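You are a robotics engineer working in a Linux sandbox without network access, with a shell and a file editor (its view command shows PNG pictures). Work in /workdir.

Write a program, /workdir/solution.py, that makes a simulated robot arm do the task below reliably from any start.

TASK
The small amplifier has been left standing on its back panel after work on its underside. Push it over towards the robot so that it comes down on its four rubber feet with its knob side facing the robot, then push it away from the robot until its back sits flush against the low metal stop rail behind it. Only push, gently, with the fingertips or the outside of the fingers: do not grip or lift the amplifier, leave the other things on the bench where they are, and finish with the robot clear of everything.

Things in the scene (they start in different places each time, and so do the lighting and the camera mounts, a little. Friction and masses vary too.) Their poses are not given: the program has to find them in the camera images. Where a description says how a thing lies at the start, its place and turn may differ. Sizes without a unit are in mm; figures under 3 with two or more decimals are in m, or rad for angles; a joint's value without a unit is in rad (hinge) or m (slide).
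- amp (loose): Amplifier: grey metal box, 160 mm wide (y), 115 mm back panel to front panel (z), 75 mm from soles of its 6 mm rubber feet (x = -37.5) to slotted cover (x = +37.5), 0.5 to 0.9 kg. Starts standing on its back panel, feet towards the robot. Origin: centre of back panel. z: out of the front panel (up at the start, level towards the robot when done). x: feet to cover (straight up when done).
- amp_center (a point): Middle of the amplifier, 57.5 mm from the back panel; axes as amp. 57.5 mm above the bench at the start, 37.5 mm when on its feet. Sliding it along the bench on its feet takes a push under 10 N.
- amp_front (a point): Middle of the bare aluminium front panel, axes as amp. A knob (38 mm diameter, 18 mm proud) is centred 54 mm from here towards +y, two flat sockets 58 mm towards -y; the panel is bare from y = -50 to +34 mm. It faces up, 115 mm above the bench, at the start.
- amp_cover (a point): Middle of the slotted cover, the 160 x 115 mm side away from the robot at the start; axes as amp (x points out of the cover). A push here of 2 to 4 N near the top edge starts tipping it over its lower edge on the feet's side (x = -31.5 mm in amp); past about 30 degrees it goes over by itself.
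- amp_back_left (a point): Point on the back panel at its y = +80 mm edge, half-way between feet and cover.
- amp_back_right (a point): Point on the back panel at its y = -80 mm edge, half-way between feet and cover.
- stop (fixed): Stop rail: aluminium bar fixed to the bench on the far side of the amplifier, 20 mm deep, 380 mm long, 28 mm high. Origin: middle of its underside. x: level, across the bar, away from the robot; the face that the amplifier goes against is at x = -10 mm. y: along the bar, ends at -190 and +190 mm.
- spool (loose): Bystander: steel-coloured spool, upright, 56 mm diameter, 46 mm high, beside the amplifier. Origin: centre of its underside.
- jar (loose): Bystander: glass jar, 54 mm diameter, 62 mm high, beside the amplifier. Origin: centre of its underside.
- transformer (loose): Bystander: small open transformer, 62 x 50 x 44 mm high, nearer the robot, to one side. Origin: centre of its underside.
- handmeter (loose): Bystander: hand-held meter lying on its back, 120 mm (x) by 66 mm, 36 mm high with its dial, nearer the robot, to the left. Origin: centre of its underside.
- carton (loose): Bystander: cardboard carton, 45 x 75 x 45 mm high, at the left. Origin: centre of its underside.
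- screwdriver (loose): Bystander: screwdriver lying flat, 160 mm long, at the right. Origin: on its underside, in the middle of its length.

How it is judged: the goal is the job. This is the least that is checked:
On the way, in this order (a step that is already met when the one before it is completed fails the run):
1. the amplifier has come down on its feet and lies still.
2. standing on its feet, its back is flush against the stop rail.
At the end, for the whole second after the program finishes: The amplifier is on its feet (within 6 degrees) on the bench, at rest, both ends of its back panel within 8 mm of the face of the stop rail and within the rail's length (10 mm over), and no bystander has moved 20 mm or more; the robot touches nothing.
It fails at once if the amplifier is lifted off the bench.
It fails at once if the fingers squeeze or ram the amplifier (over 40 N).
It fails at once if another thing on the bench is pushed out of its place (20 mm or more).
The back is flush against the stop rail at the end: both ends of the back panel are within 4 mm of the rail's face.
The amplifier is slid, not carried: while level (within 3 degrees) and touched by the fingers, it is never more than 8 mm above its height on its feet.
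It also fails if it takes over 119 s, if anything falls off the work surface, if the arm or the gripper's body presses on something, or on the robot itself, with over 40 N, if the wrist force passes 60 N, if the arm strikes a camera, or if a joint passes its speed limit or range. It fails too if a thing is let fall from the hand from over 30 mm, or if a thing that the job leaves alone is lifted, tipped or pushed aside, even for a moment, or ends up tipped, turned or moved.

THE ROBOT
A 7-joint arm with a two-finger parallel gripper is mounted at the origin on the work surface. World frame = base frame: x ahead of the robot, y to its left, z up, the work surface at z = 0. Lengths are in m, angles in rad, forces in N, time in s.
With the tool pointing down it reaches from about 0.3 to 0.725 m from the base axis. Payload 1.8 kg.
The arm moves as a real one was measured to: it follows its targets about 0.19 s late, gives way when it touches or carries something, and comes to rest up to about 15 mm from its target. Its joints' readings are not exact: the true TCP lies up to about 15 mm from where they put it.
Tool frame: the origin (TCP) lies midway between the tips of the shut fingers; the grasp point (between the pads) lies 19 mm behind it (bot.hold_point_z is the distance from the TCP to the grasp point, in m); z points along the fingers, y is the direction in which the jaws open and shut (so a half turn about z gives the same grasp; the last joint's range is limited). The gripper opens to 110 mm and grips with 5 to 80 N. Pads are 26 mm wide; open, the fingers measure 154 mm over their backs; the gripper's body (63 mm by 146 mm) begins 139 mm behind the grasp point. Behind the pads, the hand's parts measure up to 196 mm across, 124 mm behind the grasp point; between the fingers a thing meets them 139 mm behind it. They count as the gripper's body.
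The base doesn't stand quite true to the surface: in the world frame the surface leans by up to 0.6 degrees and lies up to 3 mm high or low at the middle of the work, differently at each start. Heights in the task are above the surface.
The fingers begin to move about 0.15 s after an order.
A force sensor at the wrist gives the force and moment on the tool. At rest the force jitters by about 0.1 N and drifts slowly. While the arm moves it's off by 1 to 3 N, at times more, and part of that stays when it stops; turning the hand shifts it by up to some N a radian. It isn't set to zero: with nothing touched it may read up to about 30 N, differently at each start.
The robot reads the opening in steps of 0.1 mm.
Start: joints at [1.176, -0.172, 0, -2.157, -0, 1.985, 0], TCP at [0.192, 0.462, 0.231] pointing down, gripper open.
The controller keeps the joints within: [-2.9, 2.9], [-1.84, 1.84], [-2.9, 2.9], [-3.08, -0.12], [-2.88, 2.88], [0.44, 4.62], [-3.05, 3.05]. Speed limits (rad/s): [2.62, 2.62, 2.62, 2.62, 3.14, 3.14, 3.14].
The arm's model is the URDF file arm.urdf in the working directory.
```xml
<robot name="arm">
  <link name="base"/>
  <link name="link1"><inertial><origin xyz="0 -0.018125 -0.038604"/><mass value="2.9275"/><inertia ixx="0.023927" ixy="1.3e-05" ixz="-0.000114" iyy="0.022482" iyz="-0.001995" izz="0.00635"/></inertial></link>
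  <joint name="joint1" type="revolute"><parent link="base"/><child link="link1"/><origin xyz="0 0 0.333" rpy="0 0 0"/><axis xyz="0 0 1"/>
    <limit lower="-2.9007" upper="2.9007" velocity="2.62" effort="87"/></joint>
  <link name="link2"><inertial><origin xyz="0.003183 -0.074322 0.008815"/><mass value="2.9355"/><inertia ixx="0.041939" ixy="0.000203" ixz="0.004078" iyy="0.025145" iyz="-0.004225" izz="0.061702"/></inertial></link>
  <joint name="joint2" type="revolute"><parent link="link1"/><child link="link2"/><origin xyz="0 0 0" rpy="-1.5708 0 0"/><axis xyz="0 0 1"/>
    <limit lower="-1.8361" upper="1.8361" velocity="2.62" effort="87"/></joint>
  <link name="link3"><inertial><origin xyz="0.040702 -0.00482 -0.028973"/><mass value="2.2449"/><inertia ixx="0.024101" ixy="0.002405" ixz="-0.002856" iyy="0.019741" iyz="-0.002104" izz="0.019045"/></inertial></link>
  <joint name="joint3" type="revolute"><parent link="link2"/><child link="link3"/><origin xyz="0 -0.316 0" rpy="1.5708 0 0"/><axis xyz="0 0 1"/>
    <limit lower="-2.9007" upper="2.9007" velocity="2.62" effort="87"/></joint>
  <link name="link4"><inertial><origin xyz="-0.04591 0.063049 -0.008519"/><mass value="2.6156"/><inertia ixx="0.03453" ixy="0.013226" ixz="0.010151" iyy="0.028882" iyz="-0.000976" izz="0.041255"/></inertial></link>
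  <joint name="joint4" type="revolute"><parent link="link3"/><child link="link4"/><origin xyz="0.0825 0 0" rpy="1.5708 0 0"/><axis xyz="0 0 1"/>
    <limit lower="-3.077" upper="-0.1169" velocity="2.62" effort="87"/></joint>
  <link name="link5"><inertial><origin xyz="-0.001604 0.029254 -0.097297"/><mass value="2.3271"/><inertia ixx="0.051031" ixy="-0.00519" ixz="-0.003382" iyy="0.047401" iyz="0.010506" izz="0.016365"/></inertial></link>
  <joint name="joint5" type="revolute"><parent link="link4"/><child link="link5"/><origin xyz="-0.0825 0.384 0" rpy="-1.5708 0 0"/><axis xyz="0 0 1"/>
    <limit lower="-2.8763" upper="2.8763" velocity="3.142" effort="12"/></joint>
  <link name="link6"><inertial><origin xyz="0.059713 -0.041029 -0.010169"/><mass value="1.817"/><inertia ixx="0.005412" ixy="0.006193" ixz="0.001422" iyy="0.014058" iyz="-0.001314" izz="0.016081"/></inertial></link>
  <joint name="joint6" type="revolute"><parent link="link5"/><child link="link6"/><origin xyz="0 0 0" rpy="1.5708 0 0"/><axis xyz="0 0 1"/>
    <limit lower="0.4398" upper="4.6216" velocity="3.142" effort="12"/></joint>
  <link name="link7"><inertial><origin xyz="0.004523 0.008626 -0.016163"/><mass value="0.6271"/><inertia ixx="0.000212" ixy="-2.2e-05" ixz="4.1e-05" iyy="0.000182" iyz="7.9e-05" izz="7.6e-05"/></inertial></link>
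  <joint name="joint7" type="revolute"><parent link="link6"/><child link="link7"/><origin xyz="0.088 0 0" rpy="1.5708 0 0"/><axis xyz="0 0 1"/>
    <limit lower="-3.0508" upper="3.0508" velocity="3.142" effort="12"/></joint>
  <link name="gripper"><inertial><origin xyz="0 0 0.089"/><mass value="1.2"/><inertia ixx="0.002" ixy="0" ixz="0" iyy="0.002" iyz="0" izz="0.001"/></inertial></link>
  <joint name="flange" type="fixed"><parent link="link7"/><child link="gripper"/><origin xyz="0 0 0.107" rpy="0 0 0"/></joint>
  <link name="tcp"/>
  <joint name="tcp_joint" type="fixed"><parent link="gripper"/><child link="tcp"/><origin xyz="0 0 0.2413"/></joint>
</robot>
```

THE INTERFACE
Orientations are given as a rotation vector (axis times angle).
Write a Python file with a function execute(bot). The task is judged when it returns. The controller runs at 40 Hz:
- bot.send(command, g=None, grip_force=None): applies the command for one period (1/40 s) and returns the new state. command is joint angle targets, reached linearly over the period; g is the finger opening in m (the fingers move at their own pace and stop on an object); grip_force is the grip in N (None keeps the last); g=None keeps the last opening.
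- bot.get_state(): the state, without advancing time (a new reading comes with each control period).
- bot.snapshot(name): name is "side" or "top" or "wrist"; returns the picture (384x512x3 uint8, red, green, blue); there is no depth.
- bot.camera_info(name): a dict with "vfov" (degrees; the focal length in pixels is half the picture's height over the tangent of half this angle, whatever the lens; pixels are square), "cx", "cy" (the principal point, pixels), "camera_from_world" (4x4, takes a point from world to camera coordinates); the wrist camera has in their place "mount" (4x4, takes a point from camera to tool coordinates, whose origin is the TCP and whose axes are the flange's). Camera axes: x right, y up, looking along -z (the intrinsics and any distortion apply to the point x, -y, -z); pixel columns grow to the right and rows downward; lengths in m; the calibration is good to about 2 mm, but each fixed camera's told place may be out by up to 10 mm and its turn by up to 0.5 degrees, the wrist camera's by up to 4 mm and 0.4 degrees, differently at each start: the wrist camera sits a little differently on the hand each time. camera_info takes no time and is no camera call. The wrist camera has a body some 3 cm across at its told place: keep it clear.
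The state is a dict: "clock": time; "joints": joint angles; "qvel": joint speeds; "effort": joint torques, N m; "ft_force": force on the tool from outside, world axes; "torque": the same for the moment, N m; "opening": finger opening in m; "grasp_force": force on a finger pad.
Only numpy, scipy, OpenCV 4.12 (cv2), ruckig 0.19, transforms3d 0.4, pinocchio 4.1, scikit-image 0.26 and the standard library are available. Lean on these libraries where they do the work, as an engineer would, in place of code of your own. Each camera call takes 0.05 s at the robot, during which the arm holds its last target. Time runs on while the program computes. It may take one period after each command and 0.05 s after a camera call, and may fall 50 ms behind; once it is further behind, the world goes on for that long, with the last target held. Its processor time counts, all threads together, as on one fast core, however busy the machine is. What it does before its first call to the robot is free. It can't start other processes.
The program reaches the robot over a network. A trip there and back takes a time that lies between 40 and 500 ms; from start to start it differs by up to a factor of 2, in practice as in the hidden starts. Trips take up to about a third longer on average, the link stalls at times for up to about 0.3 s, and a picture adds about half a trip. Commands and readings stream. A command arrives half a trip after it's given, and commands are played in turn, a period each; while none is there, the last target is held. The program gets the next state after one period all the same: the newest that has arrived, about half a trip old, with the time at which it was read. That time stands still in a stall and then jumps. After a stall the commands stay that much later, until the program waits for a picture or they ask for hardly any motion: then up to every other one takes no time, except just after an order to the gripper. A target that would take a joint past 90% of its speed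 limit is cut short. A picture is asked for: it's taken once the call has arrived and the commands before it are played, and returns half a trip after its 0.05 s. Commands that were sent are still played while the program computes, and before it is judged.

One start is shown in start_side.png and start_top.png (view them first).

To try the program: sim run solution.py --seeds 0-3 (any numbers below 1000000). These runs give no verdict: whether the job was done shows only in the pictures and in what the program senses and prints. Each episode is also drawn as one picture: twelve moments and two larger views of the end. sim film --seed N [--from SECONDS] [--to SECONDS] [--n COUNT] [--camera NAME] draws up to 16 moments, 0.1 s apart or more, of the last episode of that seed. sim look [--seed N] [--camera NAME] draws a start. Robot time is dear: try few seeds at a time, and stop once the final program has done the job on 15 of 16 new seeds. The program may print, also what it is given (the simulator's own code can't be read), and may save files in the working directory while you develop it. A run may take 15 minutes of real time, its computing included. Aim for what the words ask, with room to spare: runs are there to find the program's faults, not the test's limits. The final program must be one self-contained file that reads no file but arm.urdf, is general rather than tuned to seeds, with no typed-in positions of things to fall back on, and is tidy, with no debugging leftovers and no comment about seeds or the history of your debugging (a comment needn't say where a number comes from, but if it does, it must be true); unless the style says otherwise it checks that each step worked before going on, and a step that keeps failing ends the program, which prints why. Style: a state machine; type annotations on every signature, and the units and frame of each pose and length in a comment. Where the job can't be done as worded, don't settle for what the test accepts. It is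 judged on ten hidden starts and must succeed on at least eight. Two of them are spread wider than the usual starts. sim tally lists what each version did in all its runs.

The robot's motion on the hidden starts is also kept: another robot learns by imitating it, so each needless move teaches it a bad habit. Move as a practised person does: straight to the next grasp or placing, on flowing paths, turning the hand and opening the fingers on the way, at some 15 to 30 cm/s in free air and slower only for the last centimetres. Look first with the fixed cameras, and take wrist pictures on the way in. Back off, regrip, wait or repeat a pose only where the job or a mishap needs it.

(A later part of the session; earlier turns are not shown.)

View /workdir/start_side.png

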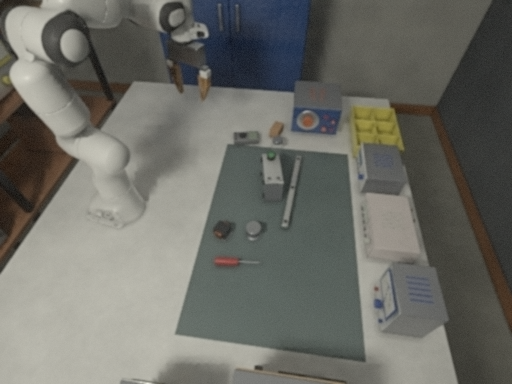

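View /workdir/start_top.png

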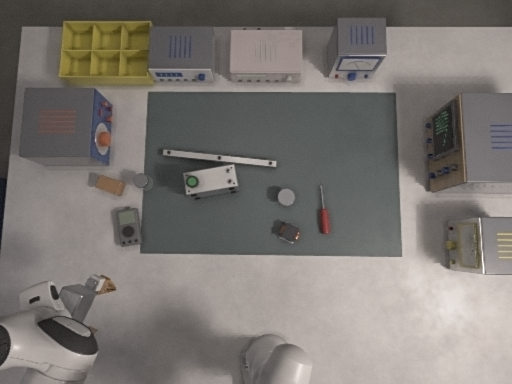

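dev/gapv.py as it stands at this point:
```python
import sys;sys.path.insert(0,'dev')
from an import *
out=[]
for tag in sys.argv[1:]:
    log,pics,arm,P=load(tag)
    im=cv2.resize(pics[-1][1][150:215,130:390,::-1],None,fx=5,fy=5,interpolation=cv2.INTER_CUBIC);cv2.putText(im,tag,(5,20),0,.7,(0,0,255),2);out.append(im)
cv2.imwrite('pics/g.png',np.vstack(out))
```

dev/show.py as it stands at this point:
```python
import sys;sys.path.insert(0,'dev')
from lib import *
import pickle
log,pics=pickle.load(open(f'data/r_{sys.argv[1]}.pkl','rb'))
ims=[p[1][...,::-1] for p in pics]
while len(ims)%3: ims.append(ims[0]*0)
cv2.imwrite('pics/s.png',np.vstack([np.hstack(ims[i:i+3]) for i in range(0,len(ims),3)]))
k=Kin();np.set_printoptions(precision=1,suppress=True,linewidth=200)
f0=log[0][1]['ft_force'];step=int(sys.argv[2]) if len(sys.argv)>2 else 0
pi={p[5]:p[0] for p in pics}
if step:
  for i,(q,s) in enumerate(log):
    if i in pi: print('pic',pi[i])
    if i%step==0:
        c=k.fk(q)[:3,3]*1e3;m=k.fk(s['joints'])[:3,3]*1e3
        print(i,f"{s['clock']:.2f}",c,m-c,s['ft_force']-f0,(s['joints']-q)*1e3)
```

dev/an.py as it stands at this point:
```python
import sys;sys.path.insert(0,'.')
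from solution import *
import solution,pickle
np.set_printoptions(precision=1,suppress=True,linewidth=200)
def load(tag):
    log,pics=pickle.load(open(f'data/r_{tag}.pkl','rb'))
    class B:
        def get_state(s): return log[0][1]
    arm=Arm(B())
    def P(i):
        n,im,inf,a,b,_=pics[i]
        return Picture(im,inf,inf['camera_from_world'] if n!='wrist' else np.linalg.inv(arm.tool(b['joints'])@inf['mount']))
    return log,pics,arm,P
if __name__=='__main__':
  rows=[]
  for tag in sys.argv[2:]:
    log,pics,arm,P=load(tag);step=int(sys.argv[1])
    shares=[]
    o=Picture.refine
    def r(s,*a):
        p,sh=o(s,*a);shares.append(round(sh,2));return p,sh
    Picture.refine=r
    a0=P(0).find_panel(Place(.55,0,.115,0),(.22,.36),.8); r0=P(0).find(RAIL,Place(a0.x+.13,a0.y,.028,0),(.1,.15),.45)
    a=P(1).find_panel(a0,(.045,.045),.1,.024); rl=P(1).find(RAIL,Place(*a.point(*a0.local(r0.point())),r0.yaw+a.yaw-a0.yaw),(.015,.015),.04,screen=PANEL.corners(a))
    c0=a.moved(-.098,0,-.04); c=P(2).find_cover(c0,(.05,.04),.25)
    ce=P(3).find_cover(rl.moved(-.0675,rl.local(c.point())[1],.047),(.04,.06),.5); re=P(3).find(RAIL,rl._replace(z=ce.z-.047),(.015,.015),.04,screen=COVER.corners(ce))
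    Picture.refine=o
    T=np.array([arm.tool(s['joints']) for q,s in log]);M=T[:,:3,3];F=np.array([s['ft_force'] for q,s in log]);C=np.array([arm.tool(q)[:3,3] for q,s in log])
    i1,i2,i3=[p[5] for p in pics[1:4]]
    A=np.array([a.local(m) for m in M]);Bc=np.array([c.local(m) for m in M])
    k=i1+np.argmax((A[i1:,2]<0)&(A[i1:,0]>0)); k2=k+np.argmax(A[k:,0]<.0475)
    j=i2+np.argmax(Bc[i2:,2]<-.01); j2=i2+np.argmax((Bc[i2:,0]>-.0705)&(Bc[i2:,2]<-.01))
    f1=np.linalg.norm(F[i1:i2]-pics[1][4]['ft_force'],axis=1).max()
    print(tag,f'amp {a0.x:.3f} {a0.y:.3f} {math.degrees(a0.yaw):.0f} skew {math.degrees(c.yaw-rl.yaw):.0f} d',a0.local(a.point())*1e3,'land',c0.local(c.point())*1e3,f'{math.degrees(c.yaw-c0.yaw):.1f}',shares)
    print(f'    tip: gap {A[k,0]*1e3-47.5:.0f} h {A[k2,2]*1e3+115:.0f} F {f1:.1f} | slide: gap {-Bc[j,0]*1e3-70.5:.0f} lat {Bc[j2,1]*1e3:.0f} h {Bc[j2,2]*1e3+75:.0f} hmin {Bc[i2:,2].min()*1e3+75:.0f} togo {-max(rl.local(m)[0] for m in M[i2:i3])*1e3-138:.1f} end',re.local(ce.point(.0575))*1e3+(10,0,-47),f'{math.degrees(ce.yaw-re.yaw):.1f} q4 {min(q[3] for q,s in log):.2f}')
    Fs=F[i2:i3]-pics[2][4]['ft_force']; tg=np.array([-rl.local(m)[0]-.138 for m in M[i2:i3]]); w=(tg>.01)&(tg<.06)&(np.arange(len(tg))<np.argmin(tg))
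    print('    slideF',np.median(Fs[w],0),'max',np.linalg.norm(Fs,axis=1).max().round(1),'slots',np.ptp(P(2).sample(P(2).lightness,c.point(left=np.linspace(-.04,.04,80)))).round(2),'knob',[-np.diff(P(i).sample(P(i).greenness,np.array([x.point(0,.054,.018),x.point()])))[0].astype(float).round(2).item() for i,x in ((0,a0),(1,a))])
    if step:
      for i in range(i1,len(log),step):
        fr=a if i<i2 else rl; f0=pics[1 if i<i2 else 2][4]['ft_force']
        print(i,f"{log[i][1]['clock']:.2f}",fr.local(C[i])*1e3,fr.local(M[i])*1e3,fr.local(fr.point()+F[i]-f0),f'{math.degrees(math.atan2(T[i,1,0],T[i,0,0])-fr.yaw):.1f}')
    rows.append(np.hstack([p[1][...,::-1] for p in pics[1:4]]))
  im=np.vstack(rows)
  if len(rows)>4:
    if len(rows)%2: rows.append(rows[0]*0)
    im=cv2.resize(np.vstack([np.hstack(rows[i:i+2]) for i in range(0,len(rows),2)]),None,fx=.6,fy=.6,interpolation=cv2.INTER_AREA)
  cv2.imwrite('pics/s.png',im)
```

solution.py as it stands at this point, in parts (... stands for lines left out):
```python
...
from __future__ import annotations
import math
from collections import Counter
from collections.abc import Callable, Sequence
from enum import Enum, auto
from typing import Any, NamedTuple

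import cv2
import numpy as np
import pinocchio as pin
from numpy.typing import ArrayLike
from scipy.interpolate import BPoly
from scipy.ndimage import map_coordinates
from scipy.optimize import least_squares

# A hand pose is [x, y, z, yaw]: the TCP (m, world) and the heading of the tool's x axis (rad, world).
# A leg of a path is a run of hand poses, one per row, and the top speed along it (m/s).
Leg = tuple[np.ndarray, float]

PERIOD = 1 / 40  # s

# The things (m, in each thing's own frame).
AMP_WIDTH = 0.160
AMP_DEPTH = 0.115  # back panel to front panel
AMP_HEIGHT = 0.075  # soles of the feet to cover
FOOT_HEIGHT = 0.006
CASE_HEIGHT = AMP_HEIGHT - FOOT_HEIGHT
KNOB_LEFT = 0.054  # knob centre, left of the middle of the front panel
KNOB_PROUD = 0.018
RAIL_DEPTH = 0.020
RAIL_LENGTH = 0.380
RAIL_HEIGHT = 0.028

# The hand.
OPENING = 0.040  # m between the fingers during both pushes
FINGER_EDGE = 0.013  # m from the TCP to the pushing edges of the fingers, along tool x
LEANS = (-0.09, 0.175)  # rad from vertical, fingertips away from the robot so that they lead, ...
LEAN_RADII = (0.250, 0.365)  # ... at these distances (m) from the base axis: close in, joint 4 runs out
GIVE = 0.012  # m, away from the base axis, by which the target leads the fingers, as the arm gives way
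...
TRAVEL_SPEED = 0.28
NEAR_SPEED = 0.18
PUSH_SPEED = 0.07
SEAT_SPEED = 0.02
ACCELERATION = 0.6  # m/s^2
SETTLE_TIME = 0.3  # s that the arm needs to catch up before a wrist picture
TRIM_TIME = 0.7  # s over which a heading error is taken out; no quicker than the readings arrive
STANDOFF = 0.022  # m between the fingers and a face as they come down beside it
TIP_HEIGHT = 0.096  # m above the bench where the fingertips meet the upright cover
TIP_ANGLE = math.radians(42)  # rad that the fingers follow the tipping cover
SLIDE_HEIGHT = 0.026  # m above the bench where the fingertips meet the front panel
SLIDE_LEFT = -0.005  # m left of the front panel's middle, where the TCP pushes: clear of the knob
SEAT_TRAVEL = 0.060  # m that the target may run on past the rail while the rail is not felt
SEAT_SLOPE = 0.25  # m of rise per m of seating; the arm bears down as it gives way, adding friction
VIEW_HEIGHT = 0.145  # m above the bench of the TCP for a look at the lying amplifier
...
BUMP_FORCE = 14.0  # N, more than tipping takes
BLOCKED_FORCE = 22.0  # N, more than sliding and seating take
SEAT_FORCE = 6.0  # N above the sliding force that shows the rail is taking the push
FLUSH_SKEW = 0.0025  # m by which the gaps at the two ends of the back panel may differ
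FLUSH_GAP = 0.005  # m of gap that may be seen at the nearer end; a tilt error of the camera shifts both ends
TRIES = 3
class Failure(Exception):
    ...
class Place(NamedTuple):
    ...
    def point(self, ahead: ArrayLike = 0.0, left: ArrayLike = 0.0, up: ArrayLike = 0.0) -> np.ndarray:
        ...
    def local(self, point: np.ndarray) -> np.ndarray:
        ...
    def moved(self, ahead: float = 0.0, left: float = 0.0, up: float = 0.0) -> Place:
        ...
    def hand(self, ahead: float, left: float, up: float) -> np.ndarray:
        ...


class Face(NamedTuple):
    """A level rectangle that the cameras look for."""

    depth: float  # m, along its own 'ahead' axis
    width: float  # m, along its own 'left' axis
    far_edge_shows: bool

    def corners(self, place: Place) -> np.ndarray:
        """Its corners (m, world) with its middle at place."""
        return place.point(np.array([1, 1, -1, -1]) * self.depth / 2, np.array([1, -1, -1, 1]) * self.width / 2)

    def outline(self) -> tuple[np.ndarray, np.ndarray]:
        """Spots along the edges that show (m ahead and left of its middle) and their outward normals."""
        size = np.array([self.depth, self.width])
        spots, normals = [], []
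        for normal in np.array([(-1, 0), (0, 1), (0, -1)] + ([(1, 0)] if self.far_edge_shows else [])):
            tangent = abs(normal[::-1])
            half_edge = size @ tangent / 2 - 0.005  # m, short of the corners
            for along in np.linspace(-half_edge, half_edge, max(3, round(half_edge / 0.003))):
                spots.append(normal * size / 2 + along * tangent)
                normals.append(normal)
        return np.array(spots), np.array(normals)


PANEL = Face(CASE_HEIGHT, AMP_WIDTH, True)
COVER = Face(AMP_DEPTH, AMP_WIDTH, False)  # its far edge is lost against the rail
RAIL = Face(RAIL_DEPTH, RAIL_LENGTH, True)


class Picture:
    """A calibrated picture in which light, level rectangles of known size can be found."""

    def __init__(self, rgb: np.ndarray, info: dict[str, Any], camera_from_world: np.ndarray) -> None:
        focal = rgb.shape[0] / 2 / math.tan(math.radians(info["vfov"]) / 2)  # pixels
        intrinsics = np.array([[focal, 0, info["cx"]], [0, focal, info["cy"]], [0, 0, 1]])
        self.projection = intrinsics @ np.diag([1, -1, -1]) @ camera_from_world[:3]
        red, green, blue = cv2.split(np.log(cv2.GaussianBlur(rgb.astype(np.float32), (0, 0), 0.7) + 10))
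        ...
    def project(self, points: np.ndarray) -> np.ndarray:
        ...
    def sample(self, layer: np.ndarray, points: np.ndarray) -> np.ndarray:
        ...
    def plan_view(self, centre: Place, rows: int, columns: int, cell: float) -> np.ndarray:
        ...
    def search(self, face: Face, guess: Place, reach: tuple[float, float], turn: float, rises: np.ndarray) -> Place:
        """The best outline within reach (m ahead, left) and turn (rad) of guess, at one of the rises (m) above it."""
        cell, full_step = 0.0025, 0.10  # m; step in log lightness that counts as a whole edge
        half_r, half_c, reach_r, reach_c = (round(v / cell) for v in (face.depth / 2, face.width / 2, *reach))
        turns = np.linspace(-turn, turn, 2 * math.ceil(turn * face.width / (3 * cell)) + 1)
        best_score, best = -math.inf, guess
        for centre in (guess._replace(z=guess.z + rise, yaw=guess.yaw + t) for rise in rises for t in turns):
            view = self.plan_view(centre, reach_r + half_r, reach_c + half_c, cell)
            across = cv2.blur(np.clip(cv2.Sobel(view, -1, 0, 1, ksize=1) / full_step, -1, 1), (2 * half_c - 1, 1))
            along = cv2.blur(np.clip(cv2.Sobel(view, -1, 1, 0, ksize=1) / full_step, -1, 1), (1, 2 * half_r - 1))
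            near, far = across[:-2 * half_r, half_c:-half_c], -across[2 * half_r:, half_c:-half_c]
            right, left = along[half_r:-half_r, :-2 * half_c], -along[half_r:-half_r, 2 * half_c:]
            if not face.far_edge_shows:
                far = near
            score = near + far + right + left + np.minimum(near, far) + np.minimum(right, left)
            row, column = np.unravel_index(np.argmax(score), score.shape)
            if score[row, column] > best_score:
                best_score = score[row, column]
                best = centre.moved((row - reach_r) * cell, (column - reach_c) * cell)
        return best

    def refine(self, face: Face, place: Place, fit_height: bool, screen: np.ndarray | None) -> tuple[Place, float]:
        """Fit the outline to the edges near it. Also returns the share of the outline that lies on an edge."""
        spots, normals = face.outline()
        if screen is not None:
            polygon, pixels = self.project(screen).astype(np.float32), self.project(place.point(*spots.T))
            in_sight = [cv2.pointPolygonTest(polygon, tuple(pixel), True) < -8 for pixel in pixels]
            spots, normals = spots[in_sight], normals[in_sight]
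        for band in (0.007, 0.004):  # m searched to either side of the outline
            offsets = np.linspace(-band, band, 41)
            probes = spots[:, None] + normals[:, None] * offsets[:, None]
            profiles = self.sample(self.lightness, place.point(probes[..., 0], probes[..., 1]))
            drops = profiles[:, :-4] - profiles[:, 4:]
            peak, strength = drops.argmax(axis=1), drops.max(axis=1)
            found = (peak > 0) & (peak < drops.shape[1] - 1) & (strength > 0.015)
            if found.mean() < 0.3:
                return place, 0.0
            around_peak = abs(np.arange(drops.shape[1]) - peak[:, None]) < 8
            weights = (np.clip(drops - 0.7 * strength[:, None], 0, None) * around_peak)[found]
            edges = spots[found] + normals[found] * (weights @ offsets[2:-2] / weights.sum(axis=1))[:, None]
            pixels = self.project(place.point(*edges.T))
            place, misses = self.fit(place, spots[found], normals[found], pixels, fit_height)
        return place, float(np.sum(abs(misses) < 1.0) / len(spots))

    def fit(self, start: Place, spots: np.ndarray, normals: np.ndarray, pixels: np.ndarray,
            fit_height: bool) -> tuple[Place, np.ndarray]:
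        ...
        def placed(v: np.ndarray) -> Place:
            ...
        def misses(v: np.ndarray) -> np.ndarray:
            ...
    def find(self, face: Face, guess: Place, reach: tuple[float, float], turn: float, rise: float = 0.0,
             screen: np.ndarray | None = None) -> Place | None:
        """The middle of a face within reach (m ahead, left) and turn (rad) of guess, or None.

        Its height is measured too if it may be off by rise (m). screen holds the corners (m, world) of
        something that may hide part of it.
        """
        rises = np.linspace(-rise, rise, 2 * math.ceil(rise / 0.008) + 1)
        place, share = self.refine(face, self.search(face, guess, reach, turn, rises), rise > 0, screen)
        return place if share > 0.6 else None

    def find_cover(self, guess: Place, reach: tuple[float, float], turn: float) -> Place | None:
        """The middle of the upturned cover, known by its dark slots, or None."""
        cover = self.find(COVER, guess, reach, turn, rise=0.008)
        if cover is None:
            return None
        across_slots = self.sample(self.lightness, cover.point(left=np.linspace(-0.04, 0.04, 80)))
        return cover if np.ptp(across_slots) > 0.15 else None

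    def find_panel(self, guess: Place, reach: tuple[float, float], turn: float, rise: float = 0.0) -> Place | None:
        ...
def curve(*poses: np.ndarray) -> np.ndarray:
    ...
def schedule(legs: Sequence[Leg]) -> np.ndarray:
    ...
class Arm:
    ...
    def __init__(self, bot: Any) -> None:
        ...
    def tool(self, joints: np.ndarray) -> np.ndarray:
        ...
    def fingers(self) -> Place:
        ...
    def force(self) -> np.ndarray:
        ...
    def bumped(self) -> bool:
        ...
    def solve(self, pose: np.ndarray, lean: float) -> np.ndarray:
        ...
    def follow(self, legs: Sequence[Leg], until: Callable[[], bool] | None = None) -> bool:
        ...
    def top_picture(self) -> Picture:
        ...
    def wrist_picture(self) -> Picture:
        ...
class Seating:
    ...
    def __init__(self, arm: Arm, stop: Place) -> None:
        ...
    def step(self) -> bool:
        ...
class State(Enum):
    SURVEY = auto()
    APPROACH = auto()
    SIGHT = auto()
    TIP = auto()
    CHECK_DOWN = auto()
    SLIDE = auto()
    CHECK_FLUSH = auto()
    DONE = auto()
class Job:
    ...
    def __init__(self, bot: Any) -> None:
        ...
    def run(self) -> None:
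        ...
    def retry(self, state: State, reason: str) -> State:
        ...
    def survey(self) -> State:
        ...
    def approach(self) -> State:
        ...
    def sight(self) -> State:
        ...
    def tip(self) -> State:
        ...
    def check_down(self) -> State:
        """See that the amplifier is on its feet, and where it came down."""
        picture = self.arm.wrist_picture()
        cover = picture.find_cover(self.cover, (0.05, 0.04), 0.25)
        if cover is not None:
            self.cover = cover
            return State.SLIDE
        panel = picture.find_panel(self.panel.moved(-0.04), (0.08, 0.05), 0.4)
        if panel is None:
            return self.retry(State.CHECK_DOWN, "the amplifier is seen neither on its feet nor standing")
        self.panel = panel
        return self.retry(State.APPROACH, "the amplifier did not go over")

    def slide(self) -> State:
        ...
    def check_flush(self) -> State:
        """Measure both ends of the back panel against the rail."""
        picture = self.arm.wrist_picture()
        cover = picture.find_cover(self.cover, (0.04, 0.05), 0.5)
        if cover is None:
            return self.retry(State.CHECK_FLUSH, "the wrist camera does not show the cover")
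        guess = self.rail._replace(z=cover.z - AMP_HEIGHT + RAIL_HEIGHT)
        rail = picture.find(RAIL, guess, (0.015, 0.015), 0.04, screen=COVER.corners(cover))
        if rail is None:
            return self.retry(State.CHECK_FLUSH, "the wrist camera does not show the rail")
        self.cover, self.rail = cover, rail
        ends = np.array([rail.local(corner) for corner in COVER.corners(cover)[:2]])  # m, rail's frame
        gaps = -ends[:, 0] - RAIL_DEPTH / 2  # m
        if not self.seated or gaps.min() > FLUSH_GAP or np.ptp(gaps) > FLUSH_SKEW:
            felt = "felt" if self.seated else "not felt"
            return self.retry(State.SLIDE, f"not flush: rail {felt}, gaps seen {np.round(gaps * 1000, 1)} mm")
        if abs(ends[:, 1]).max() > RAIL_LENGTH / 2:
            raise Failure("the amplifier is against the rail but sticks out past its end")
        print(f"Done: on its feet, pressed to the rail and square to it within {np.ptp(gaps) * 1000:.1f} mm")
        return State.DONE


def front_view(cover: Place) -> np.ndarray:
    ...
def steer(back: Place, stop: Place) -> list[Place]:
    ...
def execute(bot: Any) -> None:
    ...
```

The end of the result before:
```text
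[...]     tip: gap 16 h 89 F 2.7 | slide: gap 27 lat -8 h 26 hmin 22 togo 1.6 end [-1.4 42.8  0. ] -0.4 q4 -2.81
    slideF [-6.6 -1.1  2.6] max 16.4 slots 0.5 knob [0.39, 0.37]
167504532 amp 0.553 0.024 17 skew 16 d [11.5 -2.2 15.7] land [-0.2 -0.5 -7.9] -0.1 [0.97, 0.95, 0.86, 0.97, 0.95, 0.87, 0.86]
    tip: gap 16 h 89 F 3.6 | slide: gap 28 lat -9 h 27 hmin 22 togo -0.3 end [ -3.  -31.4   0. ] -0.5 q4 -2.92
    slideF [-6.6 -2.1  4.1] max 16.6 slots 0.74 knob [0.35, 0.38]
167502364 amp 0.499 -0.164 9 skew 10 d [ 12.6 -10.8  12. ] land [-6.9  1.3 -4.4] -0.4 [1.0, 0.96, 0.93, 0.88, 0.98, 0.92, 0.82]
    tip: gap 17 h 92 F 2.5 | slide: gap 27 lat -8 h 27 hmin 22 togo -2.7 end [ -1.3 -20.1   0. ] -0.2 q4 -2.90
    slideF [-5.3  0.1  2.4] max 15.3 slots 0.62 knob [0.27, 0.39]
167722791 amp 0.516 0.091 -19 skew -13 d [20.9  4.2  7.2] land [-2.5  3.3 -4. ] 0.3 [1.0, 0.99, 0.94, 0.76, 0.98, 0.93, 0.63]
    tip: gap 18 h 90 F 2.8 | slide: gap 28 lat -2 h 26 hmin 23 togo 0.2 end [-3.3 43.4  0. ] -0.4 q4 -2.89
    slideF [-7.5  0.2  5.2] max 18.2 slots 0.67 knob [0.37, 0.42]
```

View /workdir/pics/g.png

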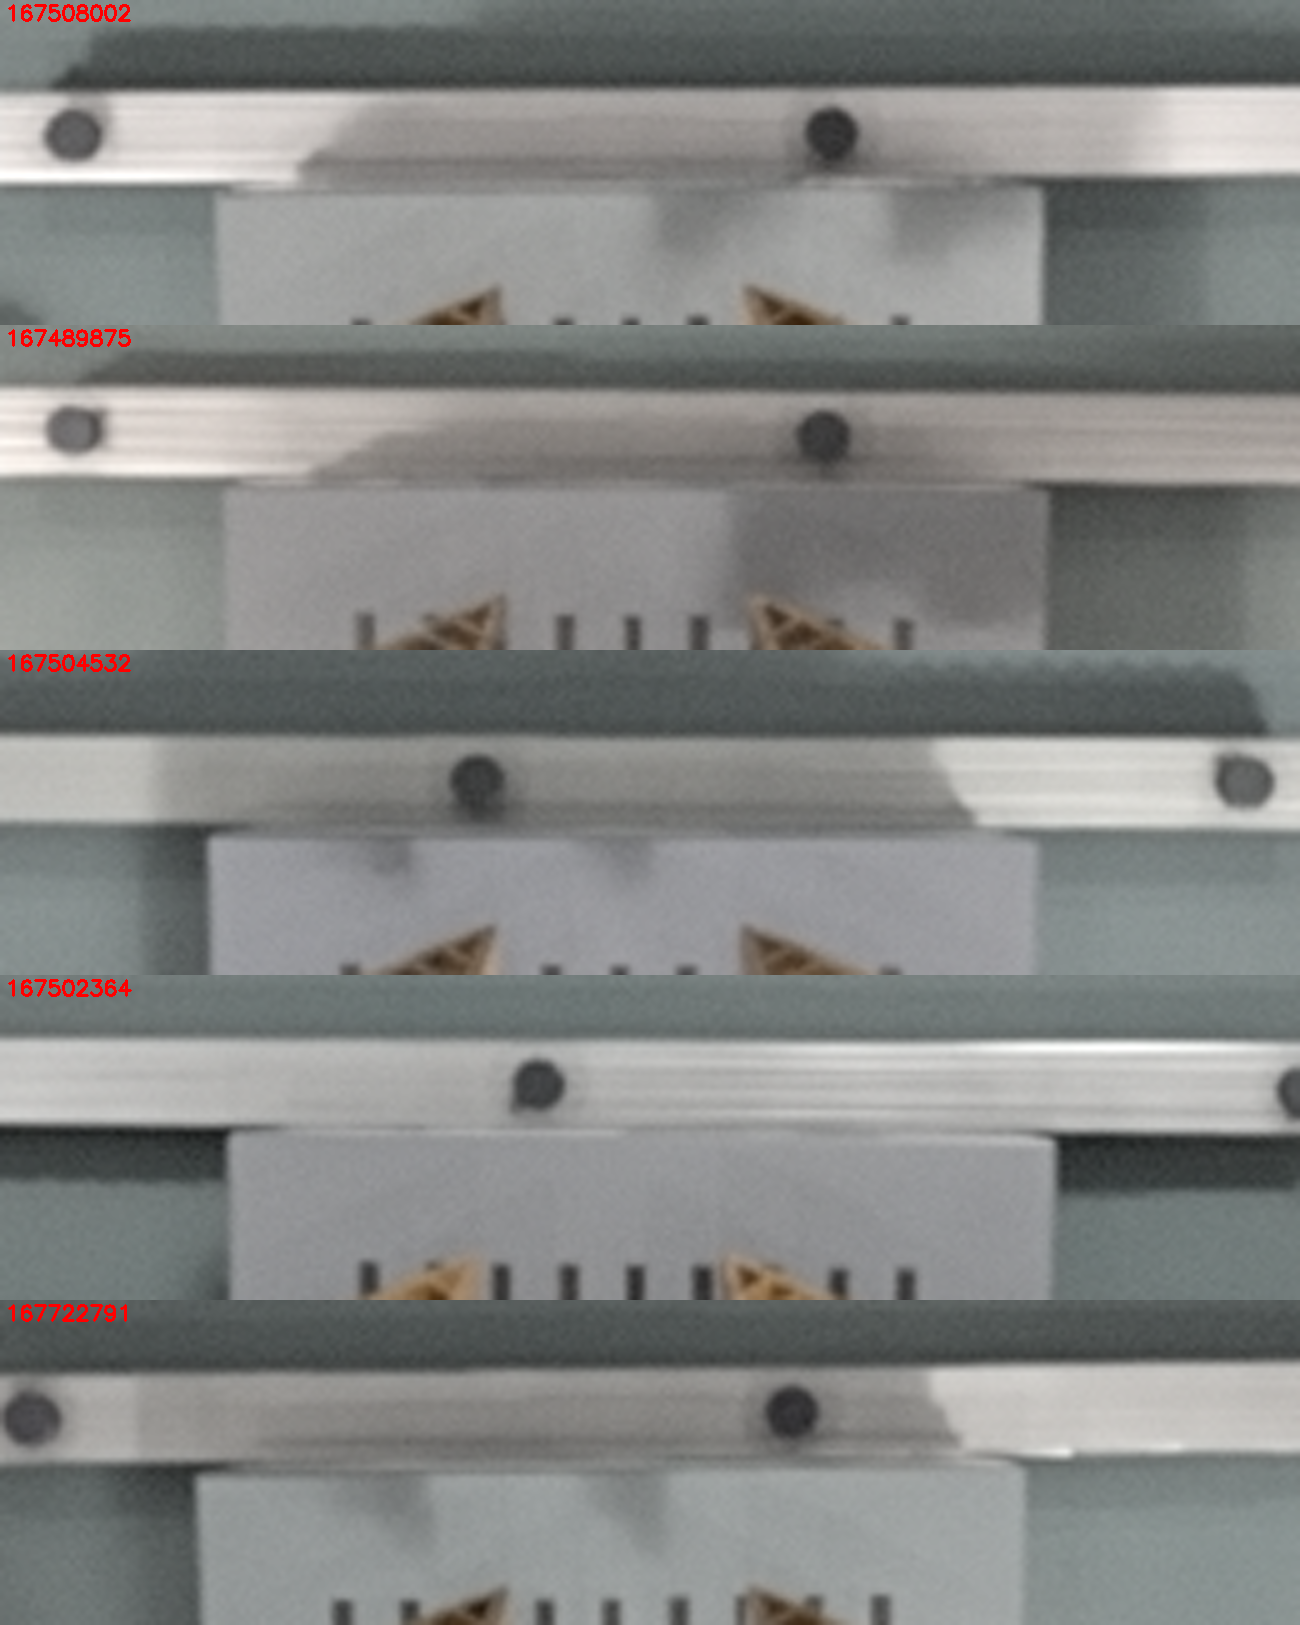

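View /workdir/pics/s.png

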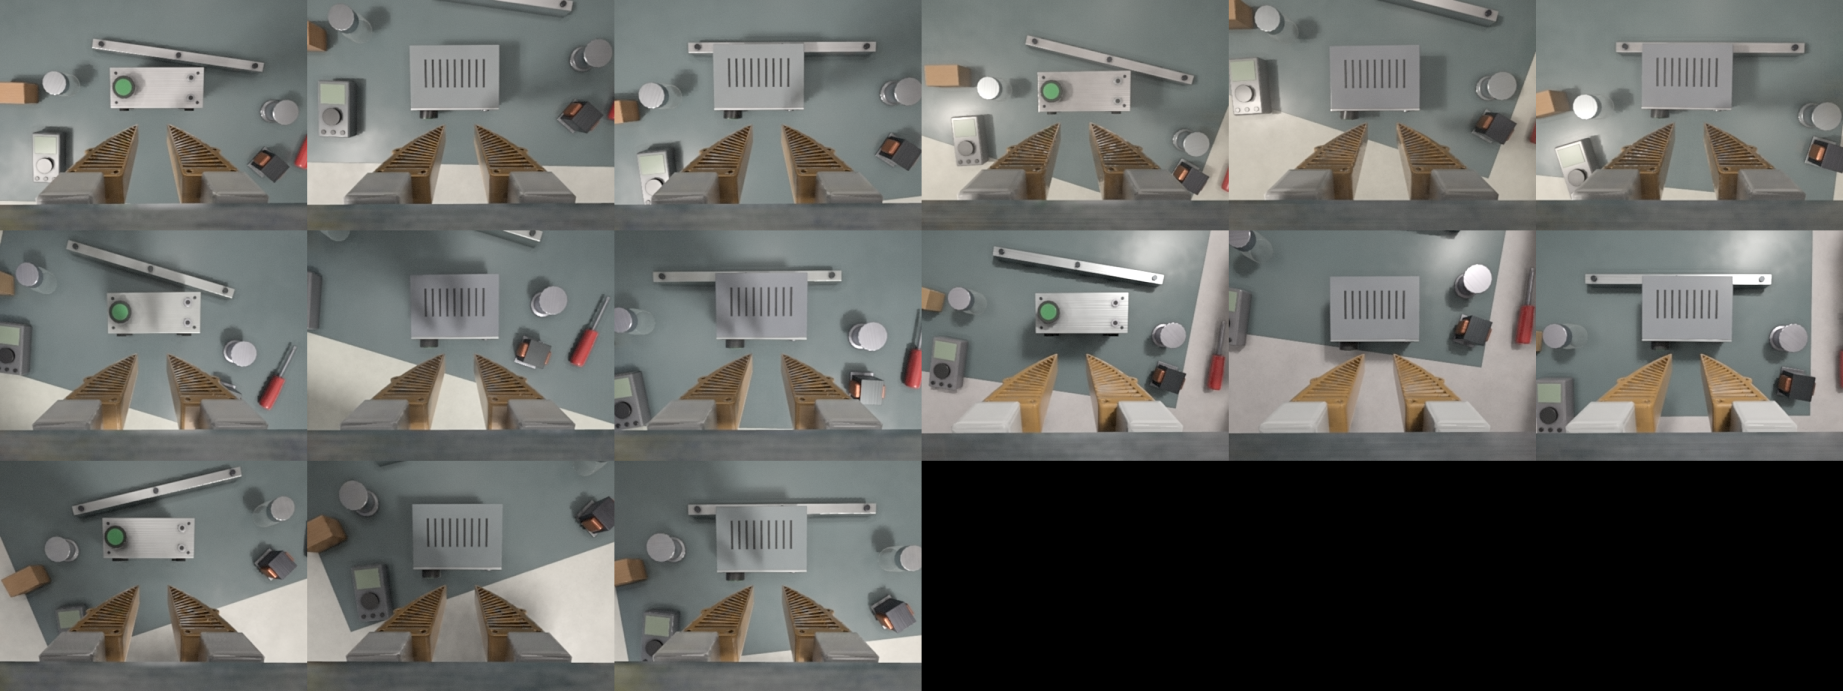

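```bash
cd /workdir; cat > dev/ed4.py <<'E'
s=open('solution.py').read()
def rep(a,b,n=1):
    global s
    assert s.count(a)==n,(a,s.count(a)); s=s.replace(a,b)
rep('''    far_edge_shows: bool
''','''    far_edge_shows: bool = True
    lighter: bool = True  # whether it is sure to be lighter than what lies around it
''')
rep('''PANEL = Face(CASE_HEIGHT, AMP_WIDTH, True)
COVER = Face(AMP_DEPTH, AMP_WIDTH, False)  # its far edge is lost against the rail
RAIL = Face(RAIL_DEPTH, RAIL_LENGTH, True)
''','''PANEL = Face(CASE_HEIGHT, AMP_WIDTH)
RAIL = Face(RAIL_DEPTH, RAIL_LENGTH)
COVER = Face(AMP_DEPTH, AMP_WIDTH, lighter=False)  # it may come down partly off the dark mat
COVER_AT_RAIL = Face(AMP_DEPTH, AMP_WIDTH, far_edge_shows=False)
''')
rep('''    def outline(self)''','''    def evidence(self, drop: np.ndarray) -> np.ndarray:
        """How much an outward drop in log lightness speaks for one of its edges."""
        return drop if self.lighter else np.maximum(drop, -0.7 * drop)

    def outline(self)''')
a=s.index('            across = cv2.blur');b=s.index('            if not face.far_edge_shows')
s=s[:a]+'''            ahead, leftward = (cv2.Sobel(view, -1, dx, 1 - dx, ksize=1) / full_step for dx in (0, 1))
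            near, far = (cv2.blur(np.clip(face.evidence(drop), -1, 1), (2 * half_c - 1, 1))[:, half_c:-half_c]
                         for drop in (ahead[:-2 * half_r], -ahead[2 * half_r:]))
            right, left = (cv2.blur(np.clip(face.evidence(drop), -1, 1), (1, 2 * half_r - 1))[half_r:-half_r]
                           for drop in (leftward[:, :-2 * half_c], -leftward[:, 2 * half_c:]))
'''+s[b:]
rep("drops = profiles[:, :-4] - profiles[:, 4:]","drops = face.evidence(profiles[:, :-4] - profiles[:, 4:])")
rep("def find_cover(self, guess","def find_cover(self, face: Face, guess")
rep("self.find(COVER, guess, reach, turn, rise=0.008)","self.find(face, guess, reach, turn, rise=0.008)")
rep("find_cover(self.cover, (0.05","find_cover(COVER, self.cover, (0.05")
rep("find_cover(self.cover, (0.04","find_cover(COVER_AT_RAIL, self.cover, (0.04")
rep("share > 0.6","share > 0.5")
rep("abs(misses) < 1.0","abs(misses) < 1.2")
rep("in which light, level rectangles","in which level rectangles")
open('solution.py','w').write(s)
s=open('dev/an.py').read()
rep("find_cover(c0","find_cover(COVER,c0")
rep("find_cover(rl","find_cover(COVER_AT_RAIL,rl")
open('dev/an.py','w').write(s)
E
python dev/ed4.py
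cat > dev/t7.py <<'E'
import sys;sys.path.insert(0,'dev')
from an import *
import glob
rng=np.random.default_rng(0);ims=[]
sh=[];o=Picture.refine
def r(s,*a):
    p,x=o(s,*a);sh.append(x);return p,x
Picture.refine=r
for f in sorted(glob.glob('data/r_16*')):
    log,pics,arm,P=load(f[7:-4])
    a0=P(0).find_panel(Place(.55,0,.115,0),(.22,.36),.8);a=P(1).find_panel(a0,(.045,.045),.1,.024);c0=a.moved(-.098,0,-.04)
    c=P(2).find_cover(COVER,c0,(.05,.04),.25);base=sh[-1];n,im,*rest=pics[2];res=[]
    neg=P(1).find_cover(COVER,c0,(.05,.04),.25),P(2).find_panel(a.moved(-.04),(.08,.05),.4),P(1).find_cover(COVER,a.moved(0,0,-.04),(.05,.04),.25)
    m=np.zeros(im.shape[:2],'u1');cv2.fillPoly(m,[(P(2).project(COVER.corners(c))*16).astype('i4')],255,cv2.LINE_AA,4)
    v,u=np.mgrid[:384,:512]
    for k in range(8):
        w=(v>rng.uniform(140,195)+(u-256)*rng.uniform(-.4,.4)*(k%2))*(1-m/255.)
        w=cv2.GaussianBlur(w,(0,0),.6)[...,None]
        im2=(im*(1-w)+w*(rng.uniform(150,225)+rng.normal(0,2,im.shape))).clip(0,255).astype('u1');pics[2]=(n,im2,*rest)
        d=P(2).find_cover(COVER,c0.moved(*rng.uniform(-.01,.01,2)),(.05,.04),.25)
        res.append(f'{abs(c.local(d.point())).max()*1e3:.1f}/{math.degrees(d.yaw-c.yaw):.1f}/{sh[-1]:.2f}' if d else f'NONE{sh[-1]:.2f}')
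    print(f[7:-4],f'{base:.2f}',c0.local(c.point())*1e3,neg,*res)
E
python dev/t7.py; python dev/an.py 0 167722791 | head -1
for s in $(seq 100 199); do sim look --seed $s --camera top; done | awk '{print $2}' > dev/looks.txt
cat > dev/t8.py <<'E'
import sys;sys.path.insert(0,'dev')
from an import *
import glob
info=pickle.load(open(sorted(glob.glob('data/p0_*'))[1],'rb'))['top_info']
sh=[];o=Picture.refine
def r(s,*a):
    p,x=o(s,*a);sh.append(x);return p,x
Picture.refine=r;R=[]
for i,f in enumerate(open('dev/looks.txt').read().split()):
    p=Picture(cv2.imread(f)[...,::-1],info,info['camera_from_world'])
    a=p.find_panel(Place(.55,0,.115,0),(.22,.36),.8)
    rl=a and p.find(RAIL,Place(a.x+.13,a.y,.028,0),(.1,.15),.45)
    if not rl: print('FAIL',100+i,f,a,sh[-2:]);continue
    k=-np.diff(p.sample(p.greenness,np.array([a.point(0,.054,.018),a.point()])))[0]
    R.append([100+i,a.x,a.y,math.degrees(a.yaw),math.degrees(rl.yaw),*rl.local(a.point())[:2],math.degrees(a.yaw-rl.yaw),*sh[-2:],k])
R=np.array(R);np.set_printoptions(precision=3);print(len(R),R.min(0),R.max(0),R[R.argmin(0),0],R[R.argmax(0),0],sep='\n')
E
python dev/t8.py
```

```text
161247876 1.00 [-1.3  2.  -2.8] (None, None, Place(x=np.float64(0.6524390406481039), y=np.float64(-0.05340152539258435), z=np.float64(0.06392973156655421), yaw=np.float64(0.12081280738427683))) 0.4/-0.1/0.99 0.4/-0.1/0.78 0.5/-0.1/0.99 0.9/0.1/0.79 1.0/0.1/0.80 0.9/0.0/0.86 1.1/0.1/0.80 0.6/0.2/0.85
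161260531 0.99 [-0.7  3.4 -2. ] (None, None, Place(x=np.float64(0.6358898833267426), y=np.float64(-0.020774361646679465), z=np.float64(0.10179381246117135), yaw=np.float64(-0.36607899893612117))) 0.5/-0.0/1.00 1.1/-0.5/1.00 0.5/-0.0/1.00 0.2/0.1/0.99 0.7/-0.0/1.00 0.3/-0.0/0.93 0.5/-0.0/0.99 0.5/-0.0/1.00
161263478 0.98 [-1.1  2.8 -2.7] (None, None, Place(x=np.float64(0.6380078705920054), y=np.float64(-0.006771989452770018), z=np.float64(0.10649107477391236), yaw=np.float64(0.028432862000673284))) 0.7/0.0/0.93 0.1/0.1/0.92 0.8/-0.0/0.93 0.6/0.0/0.84 0.8/-0.0/0.86 0.5/-0.1/0.94 0.0/0.0/0.98 0.6/-0.0/0.91
166103473 1.00 [-2.7  3.9 -1.5] (None, None, None) 0.1/-0.0/0.87 0.4/-0.1/0.85 0.0/0.0/1.00 0.8/0.0/1.00 0.8/0.0/0.90 0.2/0.0/0.94 0.0/0.0/1.00 0.1/0.1/0.93
166109396 1.00 [-5.4  0.4 -3.6] (None, None, Place(x=np.float64(0.5705368617763522), y=np.float64(-0.08436351833455757), z=np.float64(0.07349582675493736), yaw=np.float64(0.32127759711318765))) 0.7/0.1/0.97 1.1/0.2/0.84 1.7/0.5/0.88 0.6/0.3/0.81 0.1/0.3/0.80 0.6/0.3/0.97 0.4/0.4/0.76 0.2/0.3/0.84
166155232 0.99 [-3.5  0.3 -2.9] (None, None, Place(x=np.float64(0.5598674176699422), y=np.float64(0.008627707765659425), z=np.float64(0.07804119249835087), yaw=np.float64(0.1752137568494714))) 1.3/0.3/0.93 0.5/0.4/0.95 0.9/0.4/0.92 1.0/0.3/0.92 0.0/0.0/0.99 1.3/0.4/0.91 0.4/0.4/0.91 1.4/0.4/0.91
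166177962 0.99 [-1.   2.8 -2.6] (None, None, Place(x=np.float64(0.6380354968527099), y=np.float64(-0.006878506366937035), z=np.float64(0.10619854412476264), yaw=np.float64(0.028910811908397525))) 0.5/0.0/0.87 0.6/-0.0/0.92 0.8/-0.1/0.92 0.3/-0.4/0.90 0.5/-0.0/0.87 0.0/0.0/0.95 0.0/0.0/0.99 0.5/-0.1/0.93
167489875 0.99 [-5.5  0.5 -3.8] (None, None, Place(x=np.float64(0.570634897886625), y=np.float64(-0.08446079183974971), z=np.float64(0.07423612393975654), yaw=np.float64(0.3195401631904688))) 0.0/0.0/0.99 0.7/0.3/0.85 1.1/0.2/0.87 1.9/0.4/0.86 0.0/-0.0/0.99 0.2/0.2/0.90 0.0/-0.0/0.99 0.1/0.2/0.92
167502364 0.93 [-6.6  1.4 -3. ] (Place(x=np.float64(0.42647452898826915), y=np.float64(-0.2214794892705052), z=np.float64(0.10828528020263548), yaw=np.float64(0.12058577743418807)), None, Place(x=np.float64(0.534610640300001), y=np.float64(-0.15990476435649326), z=np.float64(0.08459365100665289), yaw=np.float64(0.1420938574244738))) 1.2/-0.0/0.93 1.7/0.1/0.93 1.5/0.2/0.80 0.5/0.1/0.92 0.0/-0.0/0.93 2.1/0.2/0.80 2.1/0.1/0.83 1.2/0.2/0.92
167504532 0.85 [-0.  -0.5 -7. ] (None, None, Place(x=np.float64(0.588523761947376), y=np.float64(0.02519305813535598), z=np.float64(0.1049078534247274), yaw=np.float64(0.29811342910344457))) 0.9/0.3/0.86 1.0/0.5/0.97 2.6/0.7/0.77 1.6/-0.2/0.87 0.0/-0.0/0.85 0.7/0.4/0.91 1.1/0.2/0.92 1.1/0.3/0.78
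167508002 0.99 [-1.   2.8 -2.6] (None, None, Place(x=np.float64(0.6380354968527099), y=np.float64(-0.006878506366937035), z=np.float64(0.10619854412476264), yaw=np.float64(0.028910811908397525))) 0.5/-0.0/0.90 0.3/-0.3/0.87 0.4/-0.0/0.86 0.4/-0.1/0.98 0.9/-0.0/0.92 0.3/-0.2/0.87 0.7/-0.0/0.92 0.5/-0.1/0.92
167722791 0.99 [-2.1  3.3 -2.5] (None, None, Place(x=np.float64(0.5578154352813757), y=np.float64(0.07523476888996655), z=np.float64(0.09744832270747036), yaw=np.float64(-0.3317876374194162))) 0.4/0.1/0.79 0.5/0.0/0.79 0.0/-0.0/0.99 1.8/0.0/0.95 0.2/-0.0/0.99 0.7/0.2/0.93 1.5/0.0/0.72 0.4/0.3/0.97
167722791 amp 0.516 0.091 -19 skew -13 d [20.9  4.2  7.2] land [-2.1  3.3 -2.5] 0.2 [1.0, 0.99, 1.0, 0.88, 0.99, 0.93, 0.65]
100
[100.      0.503  -0.191 -21.934  -8.086  -0.113  -0.042 -17.292   0.829   0.738   0.203]
[199.      0.663   0.146  21.985   7.154  -0.075   0.049  17.089   1.      1.      0.422]
[100. 148. 177. 199. 139. 115. 119. 160. 140. 140. 140.]
[199. 106. 150. 126. 116. 159. 113. 107. 104. 132. 150.]
```

```bash
cd /workdir; cat > dev/ed5.py <<'E'
s=open('solution.py').read()
def rep(a,b,n=1):
    global s
    assert s.count(a)==n,(a,s.count(a)); s=s.replace(a,b)
rep('''        across_slots = self.sample(self.lightness, cover.point(left=np.linspace(-0.04, 0.04, 80)))
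        return cover if np.ptp(across_slots) > 0.15 else None
''','''        across = self.sample(self.lightness, cover.point(0.005, np.arange(-0.066, 0.066, 0.001)))
        slots, _ = find_peaks(-across, prominence=0.15)
        return cover if abs(len(slots) - COVER_SLOTS) <= 1 and np.std(np.diff(slots)) < 2 else None
''')
rep("known by its dark slots","known by its row of evenly spaced dark slots")
rep("import least_squares\n","import least_squares\nfrom scipy.signal import find_peaks\n")
rep("RAIL_DEPTH = 0.020","COVER_SLOTS = 9\nRAIL_DEPTH = 0.020")
open('solution.py','w').write(s)
E
python dev/ed5.py; python dev/t7.py | cut -c1-170
cat > dev/fault.py <<'E'

_tip=Job.tip; _steer=steer; _n=Counter()
def tip(self):
    global TIP_HEIGHT
    _n['t']+=1
    TIP_HEIGHT = 0.150 if _n['t']==1 else 0.096
    return _tip(self)
Job.tip=tip
def steer(back,stop):
    _n['s']+=1
    return _steer(back, stop if _n['s']>1 else stop._replace(yaw=back.yaw))
E
cat solution.py dev/fault.py dev/gap.py dev/rec.py > dev/trial.py; sim run dev/trial.py --seeds 150,113 | tee dev/out.txt;  T=$(grep rec dev/out.txt | awk '{print $2}'); python dev/gapv.py $T; python dev/show.py $(echo $T | cut -d' ' -f1)
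```

View /workdir/pics/s.png

```text
161247876 1.00 [-1.3  2.  -2.8] (None, None, None) 0.4/-0.1/0.99 0.4/-0.1/0.78 0.5/-0.1/0.99 0.9/0.1/0.79 1.0/0.1/0.80 0.9/0.0/0.86 1.1/0.1/0.80 0.6/0.2/0.85
161260531 0.99 [-0.7  3.4 -2. ] (None, None, None) 0.5/-0.0/1.00 1.1/-0.5/1.00 0.5/-0.0/1.00 0.2/0.1/0.99 0.7/-0.0/1.00 0.3/-0.0/0.93 0.5/-0.0/0.99 0.5/-0.0/1.00
161263478 0.98 [-1.1  2.8 -2.7] (None, None, None) 0.7/0.0/0.93 0.1/0.1/0.92 0.8/-0.0/0.93 0.6/0.0/0.84 0.8/-0.0/0.86 0.5/-0.1/0.94 0.0/0.0/0.98 0.6/-0.0/0.91
166103473 1.00 [-2.7  3.9 -1.5] (None, None, None) 0.1/-0.0/0.87 0.4/-0.1/0.85 0.0/0.0/1.00 0.8/0.0/1.00 0.8/0.0/0.90 0.2/0.0/0.94 0.0/0.0/1.00 0.1/0.1/0.93
166109396 1.00 [-5.4  0.4 -3.6] (None, None, None) 0.7/0.1/0.97 1.1/0.2/0.84 1.7/0.5/0.88 0.6/0.3/0.81 0.1/0.3/0.80 0.6/0.3/0.97 0.4/0.4/0.76 0.2/0.3/0.84
166155232 0.99 [-3.5  0.3 -2.9] (None, None, None) 1.3/0.3/0.93 0.5/0.4/0.95 0.9/0.4/0.92 1.0/0.3/0.92 0.0/0.0/0.99 1.3/0.4/0.91 0.4/0.4/0.91 1.4/0.4/0.91
166177962 0.99 [-1.   2.8 -2.6] (None, None, None) 0.5/0.0/0.87 0.6/-0.0/0.92 0.8/-0.1/0.92 0.3/-0.4/0.90 0.5/-0.0/0.87 0.0/0.0/0.95 0.0/0.0/0.99 0.5/-0.1/0.93
167489875 0.99 [-5.5  0.5 -3.8] (None, None, None) 0.0/0.0/0.99 0.7/0.3/0.85 1.1/0.2/0.87 1.9/0.4/0.86 0.0/-0.0/0.99 0.2/0.2/0.90 0.0/-0.0/0.99 0.1/0.2/0.92
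167502364 0.93 [-6.6  1.4 -3. ] (None, None, None) 1.2/-0.0/0.93 1.7/0.1/0.93 1.5/0.2/0.80 0.5/0.1/0.92 0.0/-0.0/0.93 2.1/0.2/0.80 2.1/0.1/0.83 1.2/0.2/0.92
167504532 0.85 [-0.  -0.5 -7. ] (None, None, None) 0.9/0.3/0.86 1.0/0.5/0.97 2.6/0.7/0.77 1.6/-0.2/0.87 0.0/-0.0/0.85 0.7/0.4/0.91 1.1/0.2/0.92 1.1/0.3/0.78
167508002 0.99 [-1.   2.8 -2.6] (None, None, None) 0.5/-0.0/0.90 0.3/-0.3/0.87 0.4/-0.0/0.86 0.4/-0.1/0.98 0.9/-0.0/0.92 0.3/-0.2/0.87 0.7/-0.0/0.92 0.5/-0.1/0.92
167722791 0.99 [-2.1  3.3 -2.5] (None, None, None) 0.4/0.1/0.79 0.5/0.0/0.79 0.0/-0.0/0.99 1.8/0.0/0.95 0.2/-0.0/0.99 0.7/0.2/0.93 1.5/0.0/0.72 0.4/0.3/0.97
seed 150: ran (30.67 s, 0.25 s of it while the program computed)
  peaks (forces smoothed over 0.04 s; joint_speed as a share of its limit): {'wrist_N': 23.46, 'joint_speed': 0.26}
  printed:
    CHECK_DOWN: the amplifier did not go over; trying again
    CHECK_FLUSH: not flush: rail not felt, gaps seen [ 4.  34.6] mm; trying again
    Done: on its feet, pressed to the rail and square to it within 0.9 mm
    rec 173671152
seed 113: ran (12.59 s, 0.27 s of it while the program computed)
  peaks (forces smoothed over 0.04 s; joint_speed as a share of its limit): {'wrist_N': 1.7, 'joint_speed': 0.25}
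  printed:
    CHECK_DOWN: the amplifier is seen neither on its feet nor standing; trying again
    CHECK_DOWN: the amplifier is seen neither on its feet nor standing; trying again
    Stopped in CHECK_DOWN: the amplifier is seen neither on its feet nor standing
    rec 173464490
seed 113 drawn, picture: /workdir/pics/film_17_113.png
seed 150 drawn, picture: /workdir/pics/film_17_150.png
2 run
```

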